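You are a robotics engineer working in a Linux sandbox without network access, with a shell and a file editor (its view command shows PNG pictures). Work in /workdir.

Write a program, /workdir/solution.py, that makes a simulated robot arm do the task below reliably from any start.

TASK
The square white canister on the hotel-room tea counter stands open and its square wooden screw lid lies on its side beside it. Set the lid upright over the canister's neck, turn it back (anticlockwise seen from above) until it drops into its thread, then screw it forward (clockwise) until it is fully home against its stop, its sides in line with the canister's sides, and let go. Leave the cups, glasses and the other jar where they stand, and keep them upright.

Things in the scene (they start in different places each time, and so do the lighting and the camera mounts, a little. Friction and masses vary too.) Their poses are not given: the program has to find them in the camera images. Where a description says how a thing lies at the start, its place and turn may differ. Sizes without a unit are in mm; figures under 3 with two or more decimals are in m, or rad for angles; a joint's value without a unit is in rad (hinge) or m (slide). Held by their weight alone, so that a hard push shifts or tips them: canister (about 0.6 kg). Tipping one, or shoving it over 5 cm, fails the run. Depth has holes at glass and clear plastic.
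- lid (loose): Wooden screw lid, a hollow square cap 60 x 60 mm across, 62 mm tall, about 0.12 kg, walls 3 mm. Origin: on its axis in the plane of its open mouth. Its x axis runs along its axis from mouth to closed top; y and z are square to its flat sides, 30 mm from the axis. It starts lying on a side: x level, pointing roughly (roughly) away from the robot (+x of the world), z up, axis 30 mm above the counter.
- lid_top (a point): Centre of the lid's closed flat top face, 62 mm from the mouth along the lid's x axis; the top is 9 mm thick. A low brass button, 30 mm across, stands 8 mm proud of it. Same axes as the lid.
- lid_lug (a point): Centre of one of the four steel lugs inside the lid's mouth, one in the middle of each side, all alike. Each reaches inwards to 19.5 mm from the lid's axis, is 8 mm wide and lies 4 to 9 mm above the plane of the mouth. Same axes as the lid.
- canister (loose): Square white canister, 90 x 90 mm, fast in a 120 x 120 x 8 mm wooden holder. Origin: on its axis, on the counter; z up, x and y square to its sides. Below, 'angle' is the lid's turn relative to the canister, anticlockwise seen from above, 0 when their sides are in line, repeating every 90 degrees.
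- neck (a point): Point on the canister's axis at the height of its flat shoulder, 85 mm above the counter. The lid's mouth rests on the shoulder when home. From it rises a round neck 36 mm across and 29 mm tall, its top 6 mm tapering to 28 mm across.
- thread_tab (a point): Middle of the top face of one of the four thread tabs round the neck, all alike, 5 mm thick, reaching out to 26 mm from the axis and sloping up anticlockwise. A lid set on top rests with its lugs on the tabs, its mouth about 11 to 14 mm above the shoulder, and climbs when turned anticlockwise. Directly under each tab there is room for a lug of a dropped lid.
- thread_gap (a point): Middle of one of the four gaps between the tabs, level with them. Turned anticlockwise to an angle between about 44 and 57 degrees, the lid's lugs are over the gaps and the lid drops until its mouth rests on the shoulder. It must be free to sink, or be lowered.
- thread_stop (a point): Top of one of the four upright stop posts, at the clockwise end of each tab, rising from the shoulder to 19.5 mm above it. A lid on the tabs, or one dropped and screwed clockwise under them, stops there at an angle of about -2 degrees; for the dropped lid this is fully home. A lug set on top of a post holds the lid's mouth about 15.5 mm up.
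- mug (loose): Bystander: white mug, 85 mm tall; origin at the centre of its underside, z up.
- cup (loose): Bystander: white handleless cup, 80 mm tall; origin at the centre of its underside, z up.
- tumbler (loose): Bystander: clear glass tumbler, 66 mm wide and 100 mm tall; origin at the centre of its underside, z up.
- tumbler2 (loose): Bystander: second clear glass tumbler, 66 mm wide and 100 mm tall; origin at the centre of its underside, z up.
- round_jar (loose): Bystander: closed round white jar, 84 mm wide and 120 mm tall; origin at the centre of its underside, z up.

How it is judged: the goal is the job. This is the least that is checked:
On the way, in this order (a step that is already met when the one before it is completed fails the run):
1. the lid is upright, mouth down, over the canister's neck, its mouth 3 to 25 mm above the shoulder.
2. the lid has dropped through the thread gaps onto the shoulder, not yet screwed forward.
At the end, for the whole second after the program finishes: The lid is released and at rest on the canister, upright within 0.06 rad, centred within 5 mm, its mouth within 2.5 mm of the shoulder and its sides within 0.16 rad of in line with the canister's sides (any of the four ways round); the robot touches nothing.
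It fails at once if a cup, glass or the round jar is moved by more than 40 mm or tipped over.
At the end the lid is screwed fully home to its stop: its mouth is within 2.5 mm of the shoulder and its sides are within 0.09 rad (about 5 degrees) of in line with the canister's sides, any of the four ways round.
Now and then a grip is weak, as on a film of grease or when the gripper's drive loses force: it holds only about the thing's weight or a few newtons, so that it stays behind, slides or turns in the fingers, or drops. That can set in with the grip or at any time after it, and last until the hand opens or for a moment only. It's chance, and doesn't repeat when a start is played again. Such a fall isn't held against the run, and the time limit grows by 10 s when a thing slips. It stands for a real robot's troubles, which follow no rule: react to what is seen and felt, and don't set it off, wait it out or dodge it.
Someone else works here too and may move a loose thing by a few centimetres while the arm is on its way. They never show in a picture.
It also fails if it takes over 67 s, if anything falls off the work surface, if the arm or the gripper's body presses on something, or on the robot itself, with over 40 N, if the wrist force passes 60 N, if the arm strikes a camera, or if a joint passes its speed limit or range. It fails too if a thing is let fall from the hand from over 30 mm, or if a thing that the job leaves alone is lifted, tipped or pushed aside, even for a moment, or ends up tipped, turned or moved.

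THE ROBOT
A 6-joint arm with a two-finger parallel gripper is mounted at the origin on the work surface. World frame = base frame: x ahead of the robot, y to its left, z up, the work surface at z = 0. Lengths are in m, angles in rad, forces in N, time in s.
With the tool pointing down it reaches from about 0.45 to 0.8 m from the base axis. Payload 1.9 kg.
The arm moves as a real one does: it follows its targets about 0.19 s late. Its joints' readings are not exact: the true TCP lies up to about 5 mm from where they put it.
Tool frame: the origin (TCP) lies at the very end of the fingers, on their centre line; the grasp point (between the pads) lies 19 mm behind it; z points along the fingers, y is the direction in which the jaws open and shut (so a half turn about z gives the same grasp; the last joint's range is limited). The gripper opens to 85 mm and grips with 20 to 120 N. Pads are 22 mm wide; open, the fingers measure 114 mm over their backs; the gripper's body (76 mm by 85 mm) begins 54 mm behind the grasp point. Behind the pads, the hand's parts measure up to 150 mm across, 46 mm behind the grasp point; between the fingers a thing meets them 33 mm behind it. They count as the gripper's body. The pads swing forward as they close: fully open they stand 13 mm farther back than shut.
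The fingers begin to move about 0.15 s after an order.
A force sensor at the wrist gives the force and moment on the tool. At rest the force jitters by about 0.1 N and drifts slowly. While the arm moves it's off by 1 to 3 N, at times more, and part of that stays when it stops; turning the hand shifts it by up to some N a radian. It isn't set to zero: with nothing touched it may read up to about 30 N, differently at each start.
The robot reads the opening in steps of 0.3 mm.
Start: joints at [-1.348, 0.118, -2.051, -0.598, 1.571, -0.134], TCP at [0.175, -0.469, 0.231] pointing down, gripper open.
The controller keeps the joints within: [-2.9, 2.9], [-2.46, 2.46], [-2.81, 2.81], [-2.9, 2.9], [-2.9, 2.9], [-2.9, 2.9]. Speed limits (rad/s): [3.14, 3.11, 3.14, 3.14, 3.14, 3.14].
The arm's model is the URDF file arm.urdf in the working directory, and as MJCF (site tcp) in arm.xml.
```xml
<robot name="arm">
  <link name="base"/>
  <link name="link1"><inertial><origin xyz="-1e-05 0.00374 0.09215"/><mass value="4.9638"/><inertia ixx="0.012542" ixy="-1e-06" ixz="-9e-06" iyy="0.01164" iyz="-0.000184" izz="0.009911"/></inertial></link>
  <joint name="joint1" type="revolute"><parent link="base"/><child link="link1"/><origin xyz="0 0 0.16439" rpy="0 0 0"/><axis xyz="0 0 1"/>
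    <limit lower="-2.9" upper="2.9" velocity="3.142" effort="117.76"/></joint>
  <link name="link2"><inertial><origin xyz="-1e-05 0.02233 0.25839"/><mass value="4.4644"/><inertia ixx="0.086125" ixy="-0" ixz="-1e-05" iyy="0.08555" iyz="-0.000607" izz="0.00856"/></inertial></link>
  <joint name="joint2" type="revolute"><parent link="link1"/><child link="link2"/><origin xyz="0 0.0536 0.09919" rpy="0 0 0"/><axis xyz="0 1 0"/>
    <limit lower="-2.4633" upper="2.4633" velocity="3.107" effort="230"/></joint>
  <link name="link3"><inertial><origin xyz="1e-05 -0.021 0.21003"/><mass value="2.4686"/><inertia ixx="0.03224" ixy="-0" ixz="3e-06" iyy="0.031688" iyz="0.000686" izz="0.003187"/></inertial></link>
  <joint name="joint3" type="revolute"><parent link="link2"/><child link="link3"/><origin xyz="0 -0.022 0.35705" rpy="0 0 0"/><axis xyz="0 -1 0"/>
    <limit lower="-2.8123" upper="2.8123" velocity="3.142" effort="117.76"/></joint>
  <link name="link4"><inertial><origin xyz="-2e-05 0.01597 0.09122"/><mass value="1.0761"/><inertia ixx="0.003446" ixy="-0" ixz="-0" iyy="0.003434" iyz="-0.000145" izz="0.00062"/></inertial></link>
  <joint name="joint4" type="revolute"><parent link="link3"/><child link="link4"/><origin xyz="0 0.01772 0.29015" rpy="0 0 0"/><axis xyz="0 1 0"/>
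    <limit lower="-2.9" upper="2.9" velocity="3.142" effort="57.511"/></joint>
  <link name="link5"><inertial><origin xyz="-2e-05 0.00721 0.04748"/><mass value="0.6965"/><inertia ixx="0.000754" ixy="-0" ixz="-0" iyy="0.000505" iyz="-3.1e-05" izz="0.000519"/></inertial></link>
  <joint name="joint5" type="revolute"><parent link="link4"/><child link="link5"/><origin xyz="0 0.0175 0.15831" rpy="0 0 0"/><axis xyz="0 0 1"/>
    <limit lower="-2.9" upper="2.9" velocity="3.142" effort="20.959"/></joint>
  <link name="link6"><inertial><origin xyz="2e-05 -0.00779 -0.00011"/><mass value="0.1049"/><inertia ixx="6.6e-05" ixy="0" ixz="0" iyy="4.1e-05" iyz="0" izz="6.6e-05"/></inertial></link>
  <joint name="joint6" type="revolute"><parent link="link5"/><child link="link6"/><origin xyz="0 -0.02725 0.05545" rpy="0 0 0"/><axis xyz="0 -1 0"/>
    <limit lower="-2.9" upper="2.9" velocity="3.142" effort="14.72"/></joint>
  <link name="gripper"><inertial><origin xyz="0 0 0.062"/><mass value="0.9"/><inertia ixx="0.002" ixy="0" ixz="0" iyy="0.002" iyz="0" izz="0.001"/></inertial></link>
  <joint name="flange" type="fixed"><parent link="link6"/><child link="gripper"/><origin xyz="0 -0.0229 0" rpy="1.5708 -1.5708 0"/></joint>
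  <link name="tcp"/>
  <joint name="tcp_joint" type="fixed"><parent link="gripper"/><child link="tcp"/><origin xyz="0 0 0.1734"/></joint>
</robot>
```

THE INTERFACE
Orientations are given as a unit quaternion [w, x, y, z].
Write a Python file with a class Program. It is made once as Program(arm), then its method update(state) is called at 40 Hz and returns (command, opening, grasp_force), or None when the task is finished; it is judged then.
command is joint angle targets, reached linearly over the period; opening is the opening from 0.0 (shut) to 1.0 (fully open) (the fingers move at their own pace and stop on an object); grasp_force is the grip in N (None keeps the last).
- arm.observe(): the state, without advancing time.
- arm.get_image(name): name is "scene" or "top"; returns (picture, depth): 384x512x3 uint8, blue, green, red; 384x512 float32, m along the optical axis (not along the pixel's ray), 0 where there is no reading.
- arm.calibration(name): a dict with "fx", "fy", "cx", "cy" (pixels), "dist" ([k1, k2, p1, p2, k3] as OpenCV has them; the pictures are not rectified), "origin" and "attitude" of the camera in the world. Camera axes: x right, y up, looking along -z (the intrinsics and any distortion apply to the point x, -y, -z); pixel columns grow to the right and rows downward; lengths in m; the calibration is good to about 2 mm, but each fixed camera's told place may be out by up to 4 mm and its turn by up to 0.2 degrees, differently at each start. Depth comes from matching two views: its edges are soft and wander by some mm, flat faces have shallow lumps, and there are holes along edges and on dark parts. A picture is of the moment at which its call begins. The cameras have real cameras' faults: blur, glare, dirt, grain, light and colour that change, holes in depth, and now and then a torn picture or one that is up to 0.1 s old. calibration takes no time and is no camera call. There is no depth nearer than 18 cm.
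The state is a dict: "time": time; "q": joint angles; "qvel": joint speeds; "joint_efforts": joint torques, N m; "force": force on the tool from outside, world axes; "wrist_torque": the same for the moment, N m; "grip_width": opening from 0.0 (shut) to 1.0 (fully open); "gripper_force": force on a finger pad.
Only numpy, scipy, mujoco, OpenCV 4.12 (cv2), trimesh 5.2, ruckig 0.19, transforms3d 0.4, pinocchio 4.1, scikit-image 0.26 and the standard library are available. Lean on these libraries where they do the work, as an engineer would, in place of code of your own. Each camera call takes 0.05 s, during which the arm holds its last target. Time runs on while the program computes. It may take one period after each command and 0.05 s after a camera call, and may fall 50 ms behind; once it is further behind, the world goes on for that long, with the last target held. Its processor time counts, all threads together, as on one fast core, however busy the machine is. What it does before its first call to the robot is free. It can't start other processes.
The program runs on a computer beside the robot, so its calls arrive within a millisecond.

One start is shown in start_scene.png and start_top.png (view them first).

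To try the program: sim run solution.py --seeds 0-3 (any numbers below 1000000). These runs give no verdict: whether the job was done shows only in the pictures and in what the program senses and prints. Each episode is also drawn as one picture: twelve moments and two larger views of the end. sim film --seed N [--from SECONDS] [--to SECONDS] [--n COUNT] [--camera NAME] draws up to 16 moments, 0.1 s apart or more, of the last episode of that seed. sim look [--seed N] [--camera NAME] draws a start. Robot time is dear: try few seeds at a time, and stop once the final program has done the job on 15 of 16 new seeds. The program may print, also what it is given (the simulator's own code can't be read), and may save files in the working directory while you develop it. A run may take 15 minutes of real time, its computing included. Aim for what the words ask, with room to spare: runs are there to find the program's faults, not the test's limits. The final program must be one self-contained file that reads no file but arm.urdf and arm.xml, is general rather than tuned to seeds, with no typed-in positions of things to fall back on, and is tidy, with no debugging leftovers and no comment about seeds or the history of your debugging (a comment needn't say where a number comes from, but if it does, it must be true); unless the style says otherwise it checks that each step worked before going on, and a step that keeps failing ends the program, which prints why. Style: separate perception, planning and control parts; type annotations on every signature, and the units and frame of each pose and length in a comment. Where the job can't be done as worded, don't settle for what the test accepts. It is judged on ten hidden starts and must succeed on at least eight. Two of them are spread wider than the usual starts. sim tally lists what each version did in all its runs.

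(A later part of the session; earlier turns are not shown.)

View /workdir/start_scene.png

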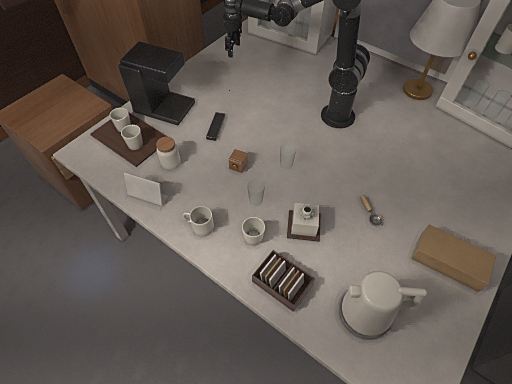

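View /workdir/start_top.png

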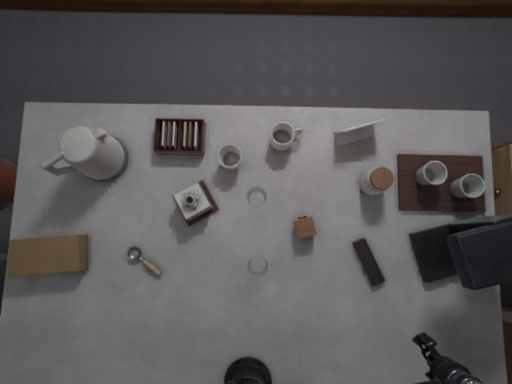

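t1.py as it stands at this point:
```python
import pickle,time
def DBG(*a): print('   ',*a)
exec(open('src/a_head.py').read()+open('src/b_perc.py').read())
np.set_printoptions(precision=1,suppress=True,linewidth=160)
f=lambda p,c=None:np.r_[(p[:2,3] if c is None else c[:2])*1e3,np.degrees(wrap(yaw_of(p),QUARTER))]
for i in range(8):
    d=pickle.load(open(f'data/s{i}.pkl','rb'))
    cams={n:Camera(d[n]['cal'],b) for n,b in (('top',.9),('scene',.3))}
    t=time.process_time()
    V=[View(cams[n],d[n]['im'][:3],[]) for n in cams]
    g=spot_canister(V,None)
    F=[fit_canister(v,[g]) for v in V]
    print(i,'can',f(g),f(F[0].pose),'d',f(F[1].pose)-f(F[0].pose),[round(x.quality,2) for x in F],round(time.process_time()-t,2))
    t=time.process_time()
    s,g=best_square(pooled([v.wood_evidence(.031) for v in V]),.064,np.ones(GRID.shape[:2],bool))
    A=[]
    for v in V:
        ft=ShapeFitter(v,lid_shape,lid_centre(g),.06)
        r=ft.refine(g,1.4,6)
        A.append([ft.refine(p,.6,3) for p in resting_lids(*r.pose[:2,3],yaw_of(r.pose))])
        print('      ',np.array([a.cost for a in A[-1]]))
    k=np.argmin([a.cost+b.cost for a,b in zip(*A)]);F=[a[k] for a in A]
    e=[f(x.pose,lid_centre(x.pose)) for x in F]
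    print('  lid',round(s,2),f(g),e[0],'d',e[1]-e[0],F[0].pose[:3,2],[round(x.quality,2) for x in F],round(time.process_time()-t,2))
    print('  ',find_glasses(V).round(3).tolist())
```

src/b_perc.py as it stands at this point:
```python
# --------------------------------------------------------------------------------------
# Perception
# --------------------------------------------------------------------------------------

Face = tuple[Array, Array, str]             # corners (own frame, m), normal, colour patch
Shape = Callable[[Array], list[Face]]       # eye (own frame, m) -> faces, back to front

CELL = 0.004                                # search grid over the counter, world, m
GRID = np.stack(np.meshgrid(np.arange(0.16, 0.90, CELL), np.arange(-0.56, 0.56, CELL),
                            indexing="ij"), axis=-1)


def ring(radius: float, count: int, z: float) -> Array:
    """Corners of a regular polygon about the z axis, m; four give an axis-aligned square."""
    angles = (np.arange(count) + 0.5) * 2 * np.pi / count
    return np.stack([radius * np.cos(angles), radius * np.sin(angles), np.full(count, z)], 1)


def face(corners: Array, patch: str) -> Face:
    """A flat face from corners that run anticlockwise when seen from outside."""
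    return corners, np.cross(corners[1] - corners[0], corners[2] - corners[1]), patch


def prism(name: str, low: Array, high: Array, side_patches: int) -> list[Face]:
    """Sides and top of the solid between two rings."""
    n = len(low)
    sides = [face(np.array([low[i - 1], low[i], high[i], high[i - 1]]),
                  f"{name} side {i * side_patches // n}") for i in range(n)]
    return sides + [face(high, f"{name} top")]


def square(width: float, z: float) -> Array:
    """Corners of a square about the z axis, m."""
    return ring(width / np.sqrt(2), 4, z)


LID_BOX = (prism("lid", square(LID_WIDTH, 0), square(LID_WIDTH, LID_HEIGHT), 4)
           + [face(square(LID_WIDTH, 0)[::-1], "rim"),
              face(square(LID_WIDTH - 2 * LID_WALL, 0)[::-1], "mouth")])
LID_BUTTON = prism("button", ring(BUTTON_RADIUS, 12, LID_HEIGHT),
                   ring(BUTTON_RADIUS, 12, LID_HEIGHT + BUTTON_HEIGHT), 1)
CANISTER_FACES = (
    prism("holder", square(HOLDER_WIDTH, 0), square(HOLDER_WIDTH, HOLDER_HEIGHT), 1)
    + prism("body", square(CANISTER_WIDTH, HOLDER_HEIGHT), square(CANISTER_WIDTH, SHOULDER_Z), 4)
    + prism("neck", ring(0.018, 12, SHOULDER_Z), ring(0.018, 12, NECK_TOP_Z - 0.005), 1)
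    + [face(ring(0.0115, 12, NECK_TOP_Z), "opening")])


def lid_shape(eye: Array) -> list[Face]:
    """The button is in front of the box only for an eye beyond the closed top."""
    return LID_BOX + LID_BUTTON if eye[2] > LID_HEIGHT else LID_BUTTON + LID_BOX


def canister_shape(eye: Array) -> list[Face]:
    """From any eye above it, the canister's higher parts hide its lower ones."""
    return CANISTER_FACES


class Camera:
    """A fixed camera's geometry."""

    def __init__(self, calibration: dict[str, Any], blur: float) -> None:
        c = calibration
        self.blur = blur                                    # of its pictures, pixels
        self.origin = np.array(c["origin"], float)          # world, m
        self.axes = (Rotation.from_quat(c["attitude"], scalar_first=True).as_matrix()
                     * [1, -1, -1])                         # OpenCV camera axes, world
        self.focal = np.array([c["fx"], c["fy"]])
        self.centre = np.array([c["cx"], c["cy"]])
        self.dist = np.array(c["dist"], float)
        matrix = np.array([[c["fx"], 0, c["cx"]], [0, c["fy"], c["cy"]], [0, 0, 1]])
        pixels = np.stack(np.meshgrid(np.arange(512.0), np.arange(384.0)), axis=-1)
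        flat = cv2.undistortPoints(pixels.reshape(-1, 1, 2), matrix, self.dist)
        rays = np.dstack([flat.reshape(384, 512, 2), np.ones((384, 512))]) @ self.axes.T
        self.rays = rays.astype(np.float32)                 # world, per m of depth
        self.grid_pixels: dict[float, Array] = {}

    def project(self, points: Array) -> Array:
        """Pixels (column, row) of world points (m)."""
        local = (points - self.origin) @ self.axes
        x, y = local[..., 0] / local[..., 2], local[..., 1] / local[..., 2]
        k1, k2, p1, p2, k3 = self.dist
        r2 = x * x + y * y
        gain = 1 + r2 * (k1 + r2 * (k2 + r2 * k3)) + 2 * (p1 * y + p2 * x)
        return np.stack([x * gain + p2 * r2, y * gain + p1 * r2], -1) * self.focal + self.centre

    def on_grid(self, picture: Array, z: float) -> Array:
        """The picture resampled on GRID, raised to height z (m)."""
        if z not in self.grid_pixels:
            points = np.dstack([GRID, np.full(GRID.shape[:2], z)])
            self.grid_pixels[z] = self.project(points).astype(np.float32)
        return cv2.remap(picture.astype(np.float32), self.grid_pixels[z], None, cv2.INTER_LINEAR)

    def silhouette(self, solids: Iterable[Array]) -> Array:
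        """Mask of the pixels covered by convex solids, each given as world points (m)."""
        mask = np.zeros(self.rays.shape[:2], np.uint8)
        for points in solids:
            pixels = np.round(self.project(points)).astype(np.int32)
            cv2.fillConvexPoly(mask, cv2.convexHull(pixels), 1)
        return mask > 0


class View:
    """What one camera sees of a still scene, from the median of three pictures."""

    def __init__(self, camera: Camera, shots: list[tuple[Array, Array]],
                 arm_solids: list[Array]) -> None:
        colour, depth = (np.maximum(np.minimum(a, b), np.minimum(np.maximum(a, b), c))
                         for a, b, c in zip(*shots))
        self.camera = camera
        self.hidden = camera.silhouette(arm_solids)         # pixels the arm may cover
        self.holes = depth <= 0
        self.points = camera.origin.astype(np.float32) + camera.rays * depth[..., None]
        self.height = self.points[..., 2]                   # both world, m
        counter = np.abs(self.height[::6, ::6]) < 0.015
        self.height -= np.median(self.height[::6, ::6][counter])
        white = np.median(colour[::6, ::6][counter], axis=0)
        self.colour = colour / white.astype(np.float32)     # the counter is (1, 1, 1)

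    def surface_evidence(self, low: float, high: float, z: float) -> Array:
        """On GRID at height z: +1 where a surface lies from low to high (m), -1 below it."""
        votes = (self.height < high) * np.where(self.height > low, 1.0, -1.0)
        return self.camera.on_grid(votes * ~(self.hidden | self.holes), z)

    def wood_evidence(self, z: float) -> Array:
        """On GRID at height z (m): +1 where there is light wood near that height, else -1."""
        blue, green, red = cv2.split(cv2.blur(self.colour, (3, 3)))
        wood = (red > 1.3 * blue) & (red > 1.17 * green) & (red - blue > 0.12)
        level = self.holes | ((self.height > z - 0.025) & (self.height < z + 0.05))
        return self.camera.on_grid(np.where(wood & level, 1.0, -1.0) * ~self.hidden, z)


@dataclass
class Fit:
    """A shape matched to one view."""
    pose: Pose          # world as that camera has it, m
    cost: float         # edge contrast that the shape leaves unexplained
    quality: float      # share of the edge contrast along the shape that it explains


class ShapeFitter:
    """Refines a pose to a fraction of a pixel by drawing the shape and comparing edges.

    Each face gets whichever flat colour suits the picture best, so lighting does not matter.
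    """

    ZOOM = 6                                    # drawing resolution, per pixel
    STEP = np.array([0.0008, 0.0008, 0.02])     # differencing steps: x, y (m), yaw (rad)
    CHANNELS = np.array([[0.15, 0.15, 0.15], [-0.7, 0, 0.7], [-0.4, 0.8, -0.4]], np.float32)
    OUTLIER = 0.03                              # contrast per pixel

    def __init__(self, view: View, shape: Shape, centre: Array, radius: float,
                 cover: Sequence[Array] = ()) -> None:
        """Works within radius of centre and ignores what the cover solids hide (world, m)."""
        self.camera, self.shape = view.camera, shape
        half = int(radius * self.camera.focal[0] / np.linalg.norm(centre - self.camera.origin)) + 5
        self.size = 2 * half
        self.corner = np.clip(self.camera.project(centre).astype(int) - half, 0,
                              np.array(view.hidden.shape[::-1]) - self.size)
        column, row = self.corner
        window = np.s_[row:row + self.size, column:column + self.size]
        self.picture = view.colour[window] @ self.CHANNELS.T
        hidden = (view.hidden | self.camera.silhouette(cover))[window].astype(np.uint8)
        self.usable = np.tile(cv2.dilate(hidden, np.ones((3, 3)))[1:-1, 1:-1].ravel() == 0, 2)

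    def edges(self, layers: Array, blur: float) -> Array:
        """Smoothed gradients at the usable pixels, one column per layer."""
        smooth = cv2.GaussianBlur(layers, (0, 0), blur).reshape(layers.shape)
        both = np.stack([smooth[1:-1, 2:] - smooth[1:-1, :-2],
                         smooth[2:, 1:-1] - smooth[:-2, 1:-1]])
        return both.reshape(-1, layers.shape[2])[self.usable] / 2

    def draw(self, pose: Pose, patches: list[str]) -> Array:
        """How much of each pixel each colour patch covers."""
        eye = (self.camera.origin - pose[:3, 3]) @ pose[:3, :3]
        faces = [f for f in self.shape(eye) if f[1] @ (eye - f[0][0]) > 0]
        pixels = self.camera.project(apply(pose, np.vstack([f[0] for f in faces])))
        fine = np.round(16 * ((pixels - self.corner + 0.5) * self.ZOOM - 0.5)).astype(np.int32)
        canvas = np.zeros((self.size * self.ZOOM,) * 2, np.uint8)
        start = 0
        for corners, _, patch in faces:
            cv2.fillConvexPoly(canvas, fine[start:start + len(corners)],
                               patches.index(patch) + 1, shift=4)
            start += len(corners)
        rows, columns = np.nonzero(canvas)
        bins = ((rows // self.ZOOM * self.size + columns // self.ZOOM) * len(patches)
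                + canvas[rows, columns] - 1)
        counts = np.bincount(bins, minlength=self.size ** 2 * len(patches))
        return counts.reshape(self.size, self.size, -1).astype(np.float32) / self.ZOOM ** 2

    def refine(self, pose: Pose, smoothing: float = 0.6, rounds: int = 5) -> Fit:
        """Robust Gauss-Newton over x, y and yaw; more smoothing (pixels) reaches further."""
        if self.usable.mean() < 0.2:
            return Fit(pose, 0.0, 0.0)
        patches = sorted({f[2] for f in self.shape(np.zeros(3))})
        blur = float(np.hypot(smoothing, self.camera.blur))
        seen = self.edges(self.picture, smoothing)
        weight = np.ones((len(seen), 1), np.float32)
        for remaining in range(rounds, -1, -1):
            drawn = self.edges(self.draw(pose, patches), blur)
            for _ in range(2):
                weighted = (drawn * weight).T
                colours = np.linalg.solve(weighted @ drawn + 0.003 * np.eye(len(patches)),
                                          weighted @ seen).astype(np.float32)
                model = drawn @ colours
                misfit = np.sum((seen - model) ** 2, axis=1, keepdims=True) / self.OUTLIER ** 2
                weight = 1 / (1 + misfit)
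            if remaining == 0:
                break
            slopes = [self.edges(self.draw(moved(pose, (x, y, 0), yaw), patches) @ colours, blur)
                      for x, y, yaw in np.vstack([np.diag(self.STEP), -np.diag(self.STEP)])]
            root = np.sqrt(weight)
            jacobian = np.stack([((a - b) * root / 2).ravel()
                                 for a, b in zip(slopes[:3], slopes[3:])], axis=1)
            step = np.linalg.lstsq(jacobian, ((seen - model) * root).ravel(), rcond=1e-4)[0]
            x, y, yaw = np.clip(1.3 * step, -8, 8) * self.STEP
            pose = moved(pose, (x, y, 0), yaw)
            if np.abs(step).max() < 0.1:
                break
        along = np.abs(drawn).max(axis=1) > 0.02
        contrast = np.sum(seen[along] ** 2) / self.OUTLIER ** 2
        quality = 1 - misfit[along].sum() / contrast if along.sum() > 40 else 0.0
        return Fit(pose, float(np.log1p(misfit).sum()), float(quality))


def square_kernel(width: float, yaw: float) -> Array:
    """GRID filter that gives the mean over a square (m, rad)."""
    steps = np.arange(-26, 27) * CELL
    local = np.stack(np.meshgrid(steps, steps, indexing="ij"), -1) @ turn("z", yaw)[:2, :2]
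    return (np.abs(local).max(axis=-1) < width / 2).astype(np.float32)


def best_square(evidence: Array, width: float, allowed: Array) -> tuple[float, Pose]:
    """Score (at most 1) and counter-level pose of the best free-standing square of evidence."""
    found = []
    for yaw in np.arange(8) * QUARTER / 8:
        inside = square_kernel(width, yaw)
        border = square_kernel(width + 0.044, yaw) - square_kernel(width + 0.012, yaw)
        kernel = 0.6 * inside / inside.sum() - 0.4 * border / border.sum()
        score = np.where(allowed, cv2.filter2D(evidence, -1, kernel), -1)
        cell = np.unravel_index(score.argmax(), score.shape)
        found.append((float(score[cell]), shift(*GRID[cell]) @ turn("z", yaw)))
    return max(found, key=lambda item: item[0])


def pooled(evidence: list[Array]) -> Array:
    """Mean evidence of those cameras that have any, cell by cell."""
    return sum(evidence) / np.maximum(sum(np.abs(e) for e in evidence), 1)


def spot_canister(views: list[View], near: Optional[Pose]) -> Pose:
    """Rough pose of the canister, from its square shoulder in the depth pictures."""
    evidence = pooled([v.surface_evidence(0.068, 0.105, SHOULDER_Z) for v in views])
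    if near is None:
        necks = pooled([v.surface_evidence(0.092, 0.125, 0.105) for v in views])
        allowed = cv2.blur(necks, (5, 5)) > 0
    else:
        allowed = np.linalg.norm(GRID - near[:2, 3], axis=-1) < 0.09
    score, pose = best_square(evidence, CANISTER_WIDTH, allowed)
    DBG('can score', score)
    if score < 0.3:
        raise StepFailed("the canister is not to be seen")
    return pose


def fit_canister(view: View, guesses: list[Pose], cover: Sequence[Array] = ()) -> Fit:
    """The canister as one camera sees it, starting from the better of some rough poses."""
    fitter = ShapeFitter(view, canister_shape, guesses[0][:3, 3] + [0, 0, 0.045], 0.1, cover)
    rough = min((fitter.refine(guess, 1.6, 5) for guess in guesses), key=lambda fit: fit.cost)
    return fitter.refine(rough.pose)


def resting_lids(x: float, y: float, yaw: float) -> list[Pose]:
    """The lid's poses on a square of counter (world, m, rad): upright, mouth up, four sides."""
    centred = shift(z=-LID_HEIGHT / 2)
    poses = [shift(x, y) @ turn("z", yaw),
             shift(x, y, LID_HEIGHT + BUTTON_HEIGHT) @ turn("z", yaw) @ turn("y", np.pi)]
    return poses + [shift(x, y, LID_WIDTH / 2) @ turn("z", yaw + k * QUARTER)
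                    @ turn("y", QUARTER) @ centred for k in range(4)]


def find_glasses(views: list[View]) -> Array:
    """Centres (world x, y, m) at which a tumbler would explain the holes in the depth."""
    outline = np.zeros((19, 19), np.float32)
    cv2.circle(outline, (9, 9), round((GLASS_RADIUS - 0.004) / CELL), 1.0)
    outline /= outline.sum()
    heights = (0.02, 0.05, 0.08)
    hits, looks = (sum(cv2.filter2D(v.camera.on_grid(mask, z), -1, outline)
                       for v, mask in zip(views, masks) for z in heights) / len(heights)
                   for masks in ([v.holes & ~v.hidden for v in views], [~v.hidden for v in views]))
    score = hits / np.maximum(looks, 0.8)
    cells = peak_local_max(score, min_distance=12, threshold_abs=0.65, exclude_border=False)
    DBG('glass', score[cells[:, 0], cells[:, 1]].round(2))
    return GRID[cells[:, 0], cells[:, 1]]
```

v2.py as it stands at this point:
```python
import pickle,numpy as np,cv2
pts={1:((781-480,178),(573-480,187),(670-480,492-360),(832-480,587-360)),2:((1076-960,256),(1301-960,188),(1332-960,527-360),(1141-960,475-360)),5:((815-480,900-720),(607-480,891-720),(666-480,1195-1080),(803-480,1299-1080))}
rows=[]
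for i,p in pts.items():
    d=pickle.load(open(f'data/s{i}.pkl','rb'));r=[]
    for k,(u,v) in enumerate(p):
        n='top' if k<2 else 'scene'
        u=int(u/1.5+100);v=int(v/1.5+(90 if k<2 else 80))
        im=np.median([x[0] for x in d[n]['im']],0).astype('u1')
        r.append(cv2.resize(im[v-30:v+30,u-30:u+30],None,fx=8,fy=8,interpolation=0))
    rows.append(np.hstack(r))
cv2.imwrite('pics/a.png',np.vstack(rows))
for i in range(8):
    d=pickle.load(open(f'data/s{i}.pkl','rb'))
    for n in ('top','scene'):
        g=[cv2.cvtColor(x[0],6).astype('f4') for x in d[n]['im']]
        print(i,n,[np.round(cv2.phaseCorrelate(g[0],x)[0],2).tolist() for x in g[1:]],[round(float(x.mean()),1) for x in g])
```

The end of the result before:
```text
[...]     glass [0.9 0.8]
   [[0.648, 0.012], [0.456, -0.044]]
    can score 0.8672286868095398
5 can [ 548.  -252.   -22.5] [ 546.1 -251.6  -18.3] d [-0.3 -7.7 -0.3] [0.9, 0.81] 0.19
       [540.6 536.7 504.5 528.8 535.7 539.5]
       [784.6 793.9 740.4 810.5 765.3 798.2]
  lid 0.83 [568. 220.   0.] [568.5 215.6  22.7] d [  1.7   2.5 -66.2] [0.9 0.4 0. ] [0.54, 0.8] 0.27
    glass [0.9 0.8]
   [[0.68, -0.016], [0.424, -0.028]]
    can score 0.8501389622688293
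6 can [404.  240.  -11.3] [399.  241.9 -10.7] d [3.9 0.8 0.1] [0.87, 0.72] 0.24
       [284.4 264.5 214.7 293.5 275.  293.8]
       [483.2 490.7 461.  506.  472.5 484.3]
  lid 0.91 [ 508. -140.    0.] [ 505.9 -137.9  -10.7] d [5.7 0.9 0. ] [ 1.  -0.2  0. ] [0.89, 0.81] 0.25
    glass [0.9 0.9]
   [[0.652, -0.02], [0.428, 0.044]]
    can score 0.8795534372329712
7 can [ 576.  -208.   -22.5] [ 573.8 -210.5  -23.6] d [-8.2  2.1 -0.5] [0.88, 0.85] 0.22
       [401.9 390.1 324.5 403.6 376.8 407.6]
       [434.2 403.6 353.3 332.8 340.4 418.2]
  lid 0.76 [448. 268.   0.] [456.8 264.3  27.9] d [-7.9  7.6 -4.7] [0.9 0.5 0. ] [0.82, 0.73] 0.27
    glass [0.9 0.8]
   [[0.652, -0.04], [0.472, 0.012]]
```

```bash
cd /workdir; python3 - <<'E'
s=open('src/b_perc.py').read()
s=s.replace('''    CHANNELS = np.array([[0.15, 0.15, 0.15], [-0.7, 0, 0.7], [-0.4, 0.8, -0.4]], np.float32)
''','')
s=s.replace('''                 cover: Sequence[Array] = ()) -> None:
        """Works within radius of centre and ignores what the cover solids hide (world, m)."""''','''                 grey: float, cover: Sequence[Array] = ()) -> None:
        """Works within radius of centre and ignores what the cover solids hide (world, m).

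        grey weighs brightness against hue; a low weight keeps shadows out of the fit.
        """''')
s=s.replace('''        self.picture = view.colour[window] @ self.CHANNELS.T
''','''        channels = np.array([[grey, grey, grey], [-0.7, 0, 0.7], [-0.4, 0.8, -0.4]], np.float32)
        self.picture = view.colour[window] @ channels.T
''')
open('src/b_perc.py','w').write(s)
E
cat > t1.py <<'E'
import pickle,time,sys
def DBG(*a): pass
exec(open('src/a_head.py').read()+open('src/b_perc.py').read())
np.set_printoptions(precision=1,suppress=True,linewidth=160)
f=lambda p,c=None:np.r_[(p[:2,3] if c is None else c[:2])*1e3,np.degrees(wrap(yaw_of(p),QUARTER))]
def overlay(v,shape,pose,c,h=22,Z=10):
    u,w=v.camera.project(c).astype(int)-h
    im=cv2.resize(np.clip(v.colour[w:w+2*h,u:u+2*h]*170,0,255).astype('u1'),None,fx=Z,fy=Z,interpolation=cv2.INTER_LINEAR)
    eye=(v.camera.origin-pose[:3,3])@pose[:3,:3]
    for fc in shape(eye):
        if fc[1]@(eye-fc[0][0])>0: cv2.polylines(im,[np.round((v.camera.project(apply(pose,fc[0]))-[u,w]+.5)*Z-.5).astype('i4')],True,(0,255,0))
    return im
for grey in (0.1,0.0,0.04):
  ims=[];print(grey)
  for i in range(8):
    d=pickle.load(open(f'data/s{i}.pkl','rb'))
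    cams={n:Camera(d[n]['cal'],b) for n,b in (('top',.9),('scene',.3))}
    V=[View(cams[n],d[n]['im'][:3],[]) for n in cams]
    g=spot_canister(V,None)
    C=[fit_canister(v,[g]) for v in V]
    t=time.process_time()
    s,g=best_square(pooled([v.wood_evidence(.031) for v in V]),.064,np.ones(GRID.shape[:2],bool))
    A=[]
    for v in V:
        ft=ShapeFitter(v,lid_shape,lid_centre(g),.06,grey)
        r=ft.refine(g,1.6,3)
        r=min((ft.refine(moved(r.pose,(0,0,0),a),.9,4) for a in (-.52,0,.52)),key=lambda x:x.cost)
        y=yaw_of(r.pose)
        if A: y=y0+wrap(y-y0,QUARTER)
        y0=y
        A.append([ft.refine(p,.6,3) for p in resting_lids(*r.pose[:2,3],y)])
    c=np.array([a.cost+b.cost for a,b in zip(*A)]);k=np.argmin(c);F=[a[k] for a in A]
    e=[f(x.pose,lid_centre(x.pose)) for x in F]
    print(i,e[0],'d',e[1]-e[0],'dcan',f(C[1].pose)-f(C[0].pose),F[0].pose[:3,2],[round(x.quality,2) for x in F],c-c.min())
    ims.append(np.vstack([overlay(v,lid_shape,x.pose,lid_centre(x.pose)) for v,x in zip(V,F)]))
cv2.imwrite('pics/a.png',np.vstack([np.hstack(ims[:4]),np.hstack(ims[4:])]))
E
python3 t1.py
```

View /workdir/pics/a.png

```text
0.1
Traceback (most recent call last):
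  File "/workdir/t1.py", line 20, in <module>
    C=[fit_canister(v,[g]) for v in V]
       ~~~~~~~~~~~~^^^^^^^
  File "<string>", line 362, in fit_canister
  File "<string>", line 255, in __init__
ValueError: setting an array element with a sequence. The requested array has an inhomogeneous shape after 2 dimensions. The detected shape was (3, 3) + inhomogeneous part.
```

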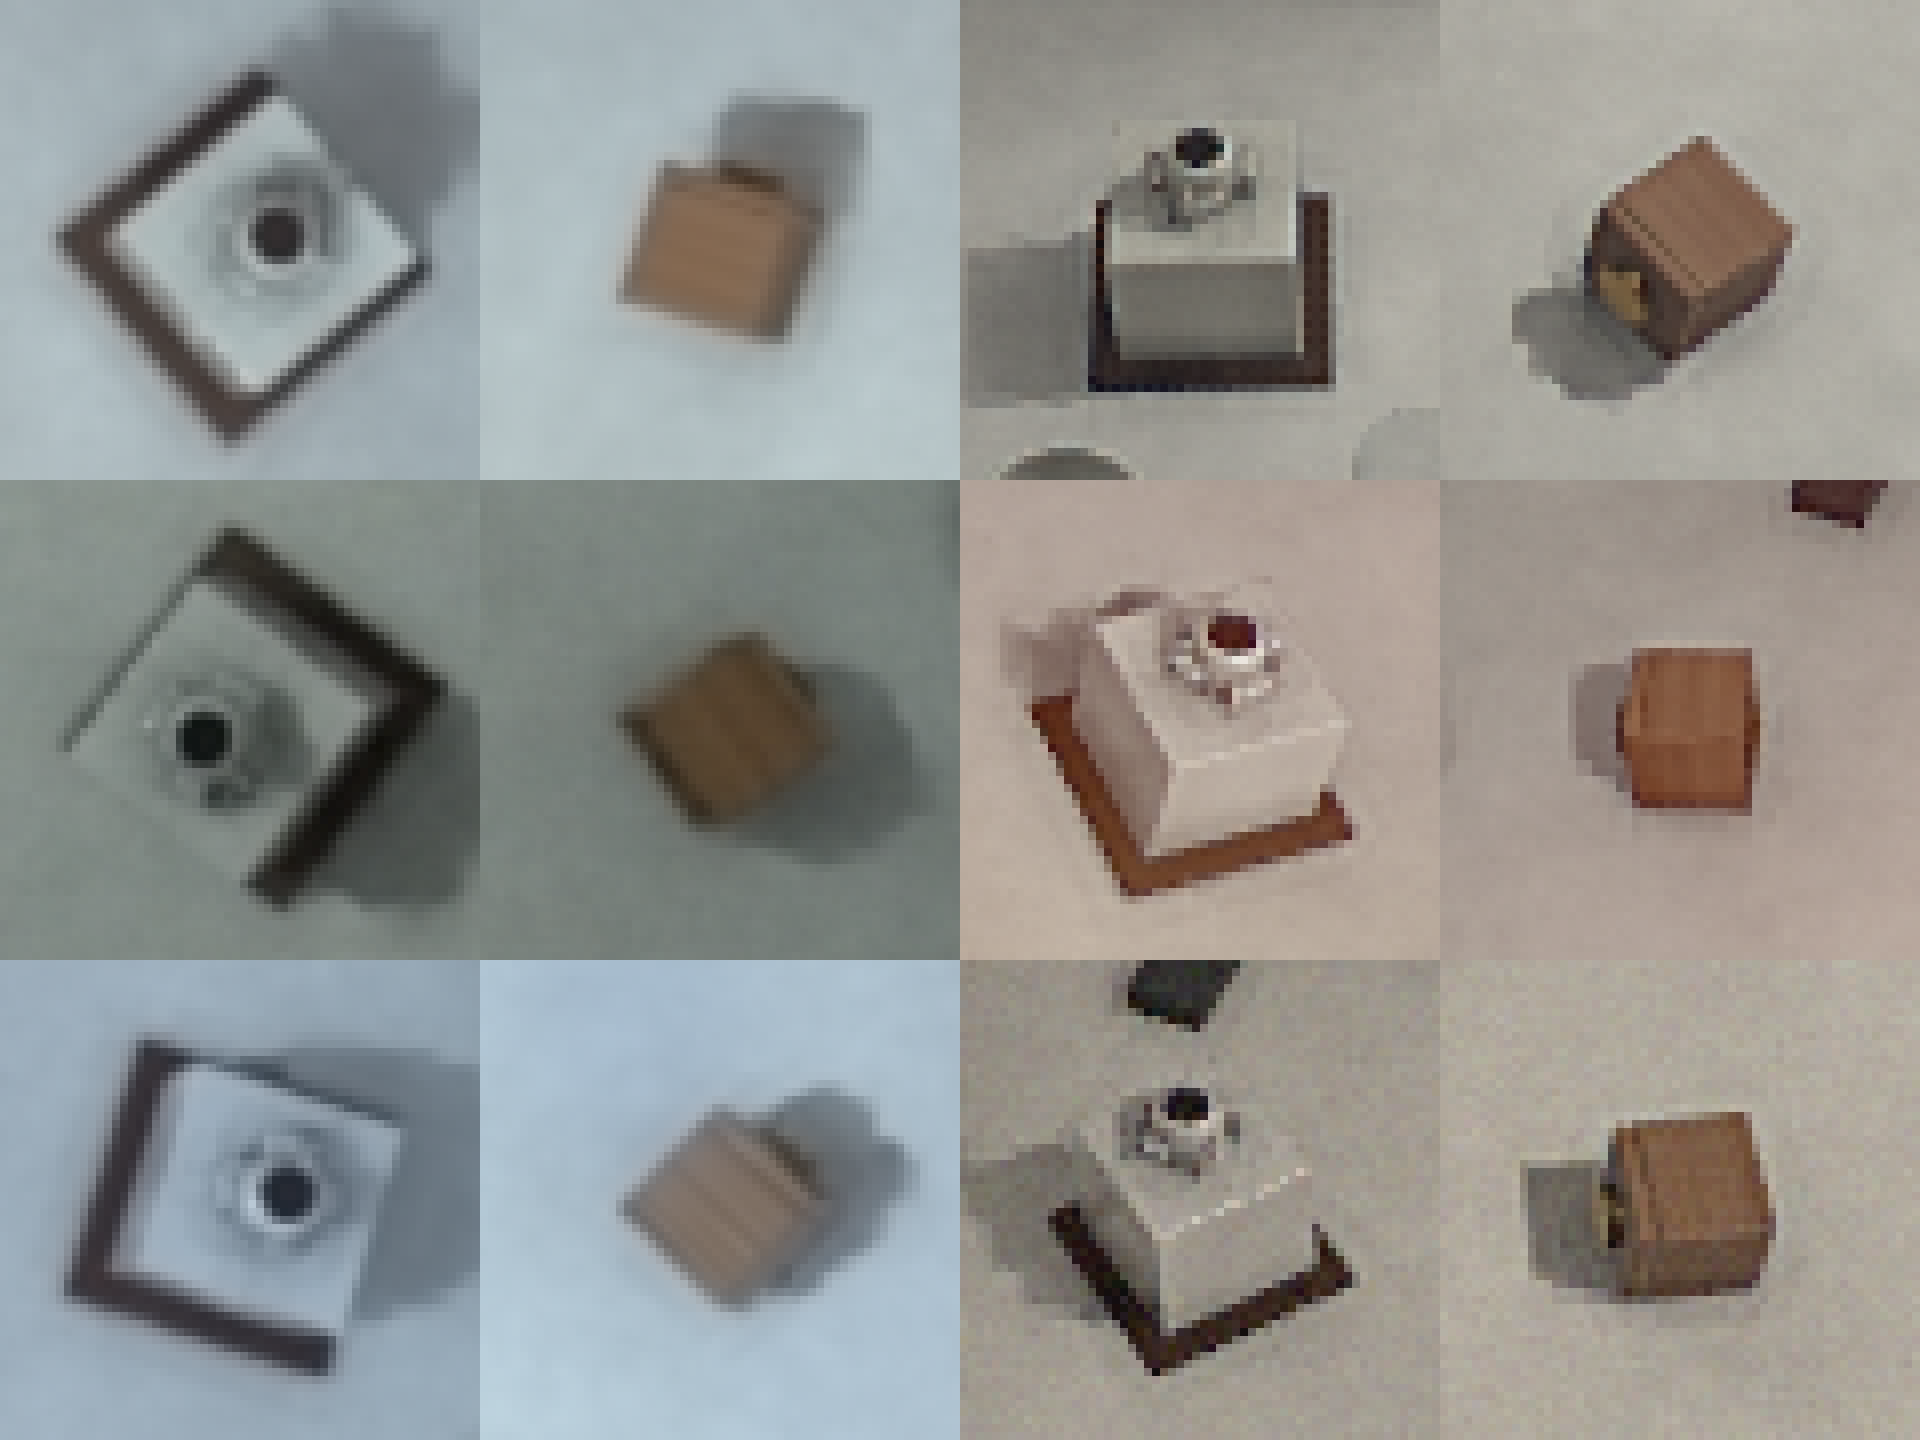

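```bash
cd /workdir; sed -i 's/\[0, 0, 0.045\], 0.1, cover)/[0, 0, 0.045], 0.1, 0.15, cover)/' src/b_perc.py; python3 t1.py
```

View /workdir/pics/a.png

```text
0.1
0 [533.1 -69.5  12. ] d [-11.4  -0.9   0.9] dcan [-11.6  -1.8  -0.4] [1.  0.2 0. ] [0.77, 0.81] [68.  62.2  0.  86.9 53.1 74.6]
1 [545.1 312.3 -17.9] d [ 6.2 -5.9  1.1] dcan [ 5.8 -7.5 -0. ] [ 1.  -0.3  0. ] [0.82, 0.82] [ 91.4 101.7   0.  144.   82.6 120.1]
2 [ 542.8 -274.5   35.7] d [-3.3  8.7 -0.7] dcan [-5.1  4.1  0.2] [ 0.6 -0.8  0. ] [0.84, 0.9] [44.  40.2 52.  35.2 38.6  0. ]
3 [596.8  76.  -19.5] d [2.3 2.2 0.3] dcan [2.  1.7 0.3] [ 0.9 -0.3  0. ] [0.71, 0.87] [53.1 42.1 72.4 15.9 54.6  0. ]
4 [ 568.3 -212.3  -14.8] d [-5.5 -7.4 -0.1] dcan [-9.2 -5.   0.1] [ 1.  -0.3  0. ] [0.81, 0.83] [64.4 62.   0.  71.4 51.8 67.7]
5 [569.9 220.7 -44.4] d [ 0.5 -2.5  0.7] dcan [-0.3 -7.7 -0.3] [ 0.7 -0.7  0. ] [0.7, 0.79] [69.1 55.1 91.8 43.8 68.2  0. ]
6 [ 505.9 -137.8  -10.7] d [5.8 0.8 0.2] dcan [3.9 0.8 0.1] [ 1.  -0.2  0. ] [0.88, 0.81] [69.1 64.2  0.  93.3 51.9 83.1]
7 [456.8 264.4  27.4] d [-6.4  5.3 -0.2] dcan [-8.2  2.1 -0.5] [0.9 0.5 0. ] [0.84, 0.85] [94.1 93.6  0.  86.7 75.  99.7]
0.0
0 [533.2 -68.5  10.3] d [-11.7  -1.7   2.3] dcan [-11.6  -1.8  -0.4] [1.  0.2 0. ] [0.83, 0.83] [53.7 57.8  0.  61.6 47.  63.5]
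1 [544.1 310.6 -15.4] d [ 7.1 -3.8 -2.9] dcan [ 5.8 -7.5 -0. ] [ 1.  -0.3  0. ] [0.82, 0.84] [42.6 41.2  0.  57.4 41.  53.3]
2 [ 542.5 -273.1   35.4] d [-3.9  7.2 -0.1] dcan [-5.1  4.1  0.2] [ 0.6 -0.8  0. ] [0.86, 0.92] [27.1 29.6 35.5 24.  24.9  0. ]
3 [598.5  75.9 -19. ] d [ 0.6  2.4 -0.8] dcan [2.  1.7 0.3] [ 0.9 -0.3  0. ] [0.83, 0.88] [27.7 26.3 55.3 16.9 43.9  0. ]
4 [ 568.2 -212.8  -14. ] d [-5.5 -7.2 -0.3] dcan [-9.2 -5.   0.1] [ 1.  -0.2  0. ] [0.88, 0.88] [48.6 42.   0.  61.7 30.6 54.2]
5 [569.2 221.1 -38.7] d [ 1.5 -3.1 -5.6] dcan [-0.3 -7.7 -0.3] [ 0.8 -0.6  0. ] [0.73, 0.79] [37.5 36.3  0.  55.7 28.4 53.4]
6 [ 506.  -137.3  -10.2] d [5.6 0.2 0. ] dcan [3.9 0.8 0.1] [ 1.  -0.2  0. ] [0.86, 0.79] [20.3 17.7  0.  31.7  8.1 26.7]
7 [458.7 264.2  28.5] d [-7.6  5.4 -0.7] dcan [-8.2  2.1 -0.5] [0.9 0.5 0. ] [0.88, 0.84] [47.  51.6  0.  37.7 42.7 42.9]
0.04
0 [532.9 -68.7  11.4] d [-11.4  -1.5   1. ] dcan [-11.6  -1.8  -0.4] [1.  0.2 0. ] [0.82, 0.83] [57.6 60.9  0.  67.4 49.6 67.9]
1 [544.5 311.4 -16.1] d [ 6.8 -4.7 -2.2] dcan [ 5.8 -7.5 -0. ] [ 1.  -0.3  0. ] [0.81, 0.83] [55.1 53.   0.  72.9 50.2 66.9]
2 [ 542.8 -273.6   35.6] d [-4.   7.7 -0.4] dcan [-5.1  4.1  0.2] [ 0.6 -0.8  0. ] [0.85, 0.92] [31.9 32.6 38.2 27.8 27.3  0. ]
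3 [597.8  75.9 -19.2] d [ 1.2  2.3 -0.7] dcan [2.  1.7 0.3] [ 0.9 -0.3  0. ] [0.8, 0.88] [32.4 30.1 55.  13.6 39.1  0. ]
4 [ 568.2 -212.6  -14.5] d [-5.4 -7.2 -0.2] dcan [-9.2 -5.   0.1] [ 1.  -0.3  0. ] [0.87, 0.87] [51.6 51.7  0.  65.7 39.2 58.1]
5 [569.6 219.6  43. ] d [  1.   -1.6 -87.2] dcan [-0.3 -7.7 -0.3] [ 0.7 -0.7  0. ] [0.72, 0.79] [45.2 38.2 62.7 32.7 57.1  0. ]
6 [ 506.  -137.4  -10.4] d [5.8 0.4 0.8] dcan [3.9 0.8 0.1] [ 1.  -0.2  0. ] [0.86, 0.8] [36.2 30.7  0.  52.4 18.8 40.5]
7 [457.8 264.2  28.4] d [-6.8  5.5 -1. ] dcan [-8.2  2.1 -0.5] [0.9 0.5 0. ] [0.87, 0.84] [56.7 60.9  0.  47.4 46.9 54.9]
```

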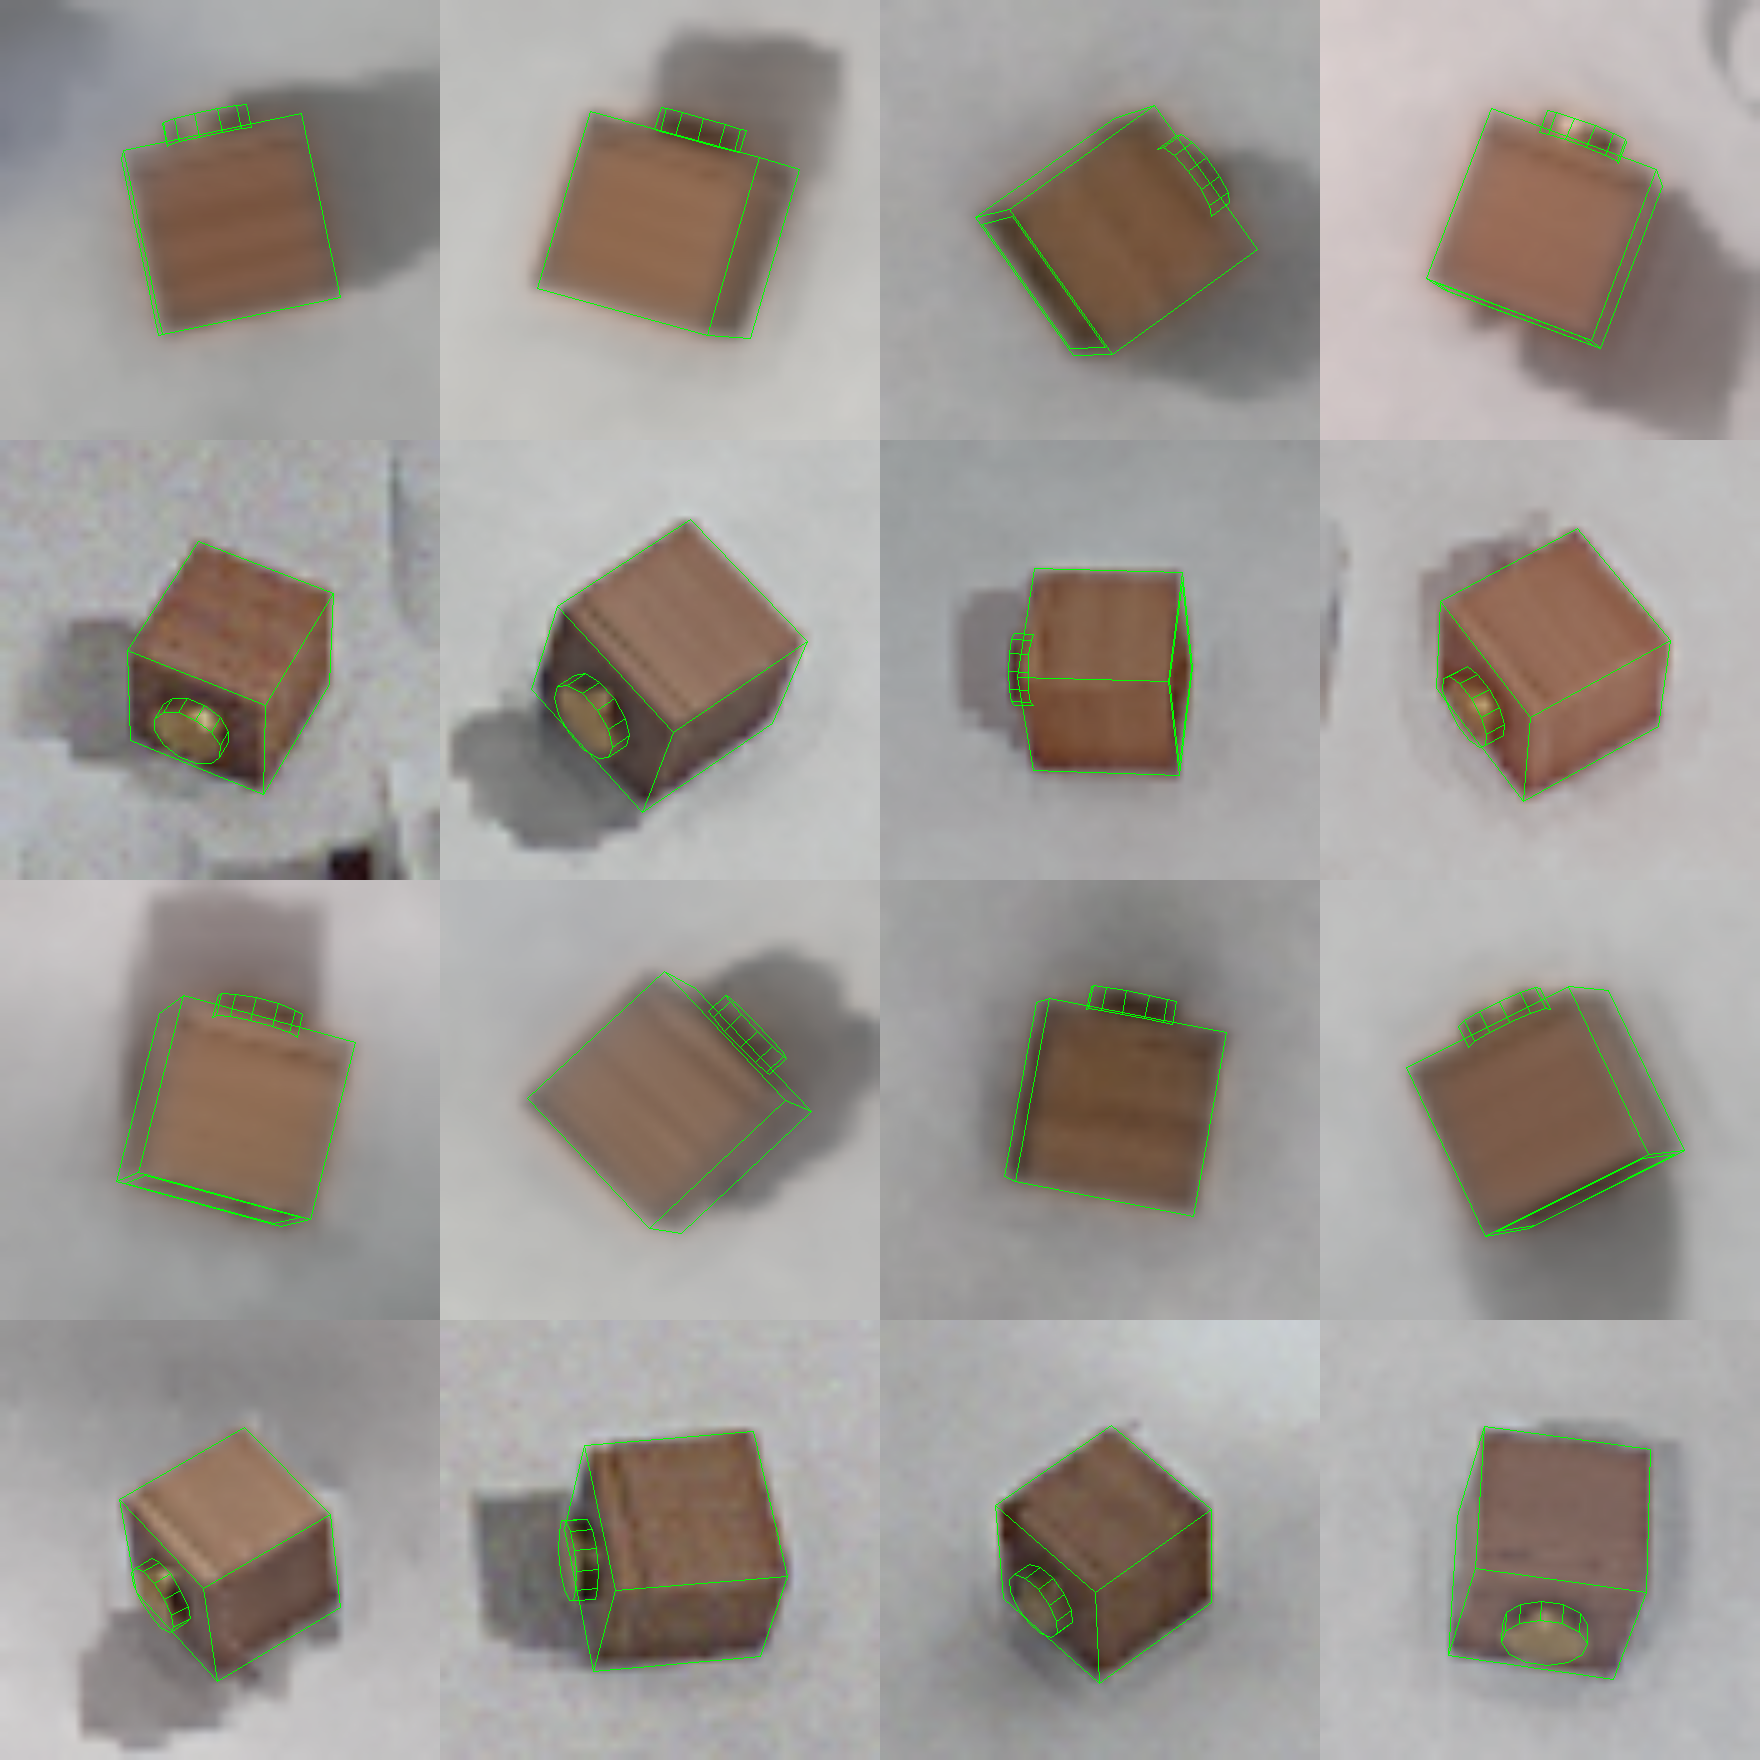

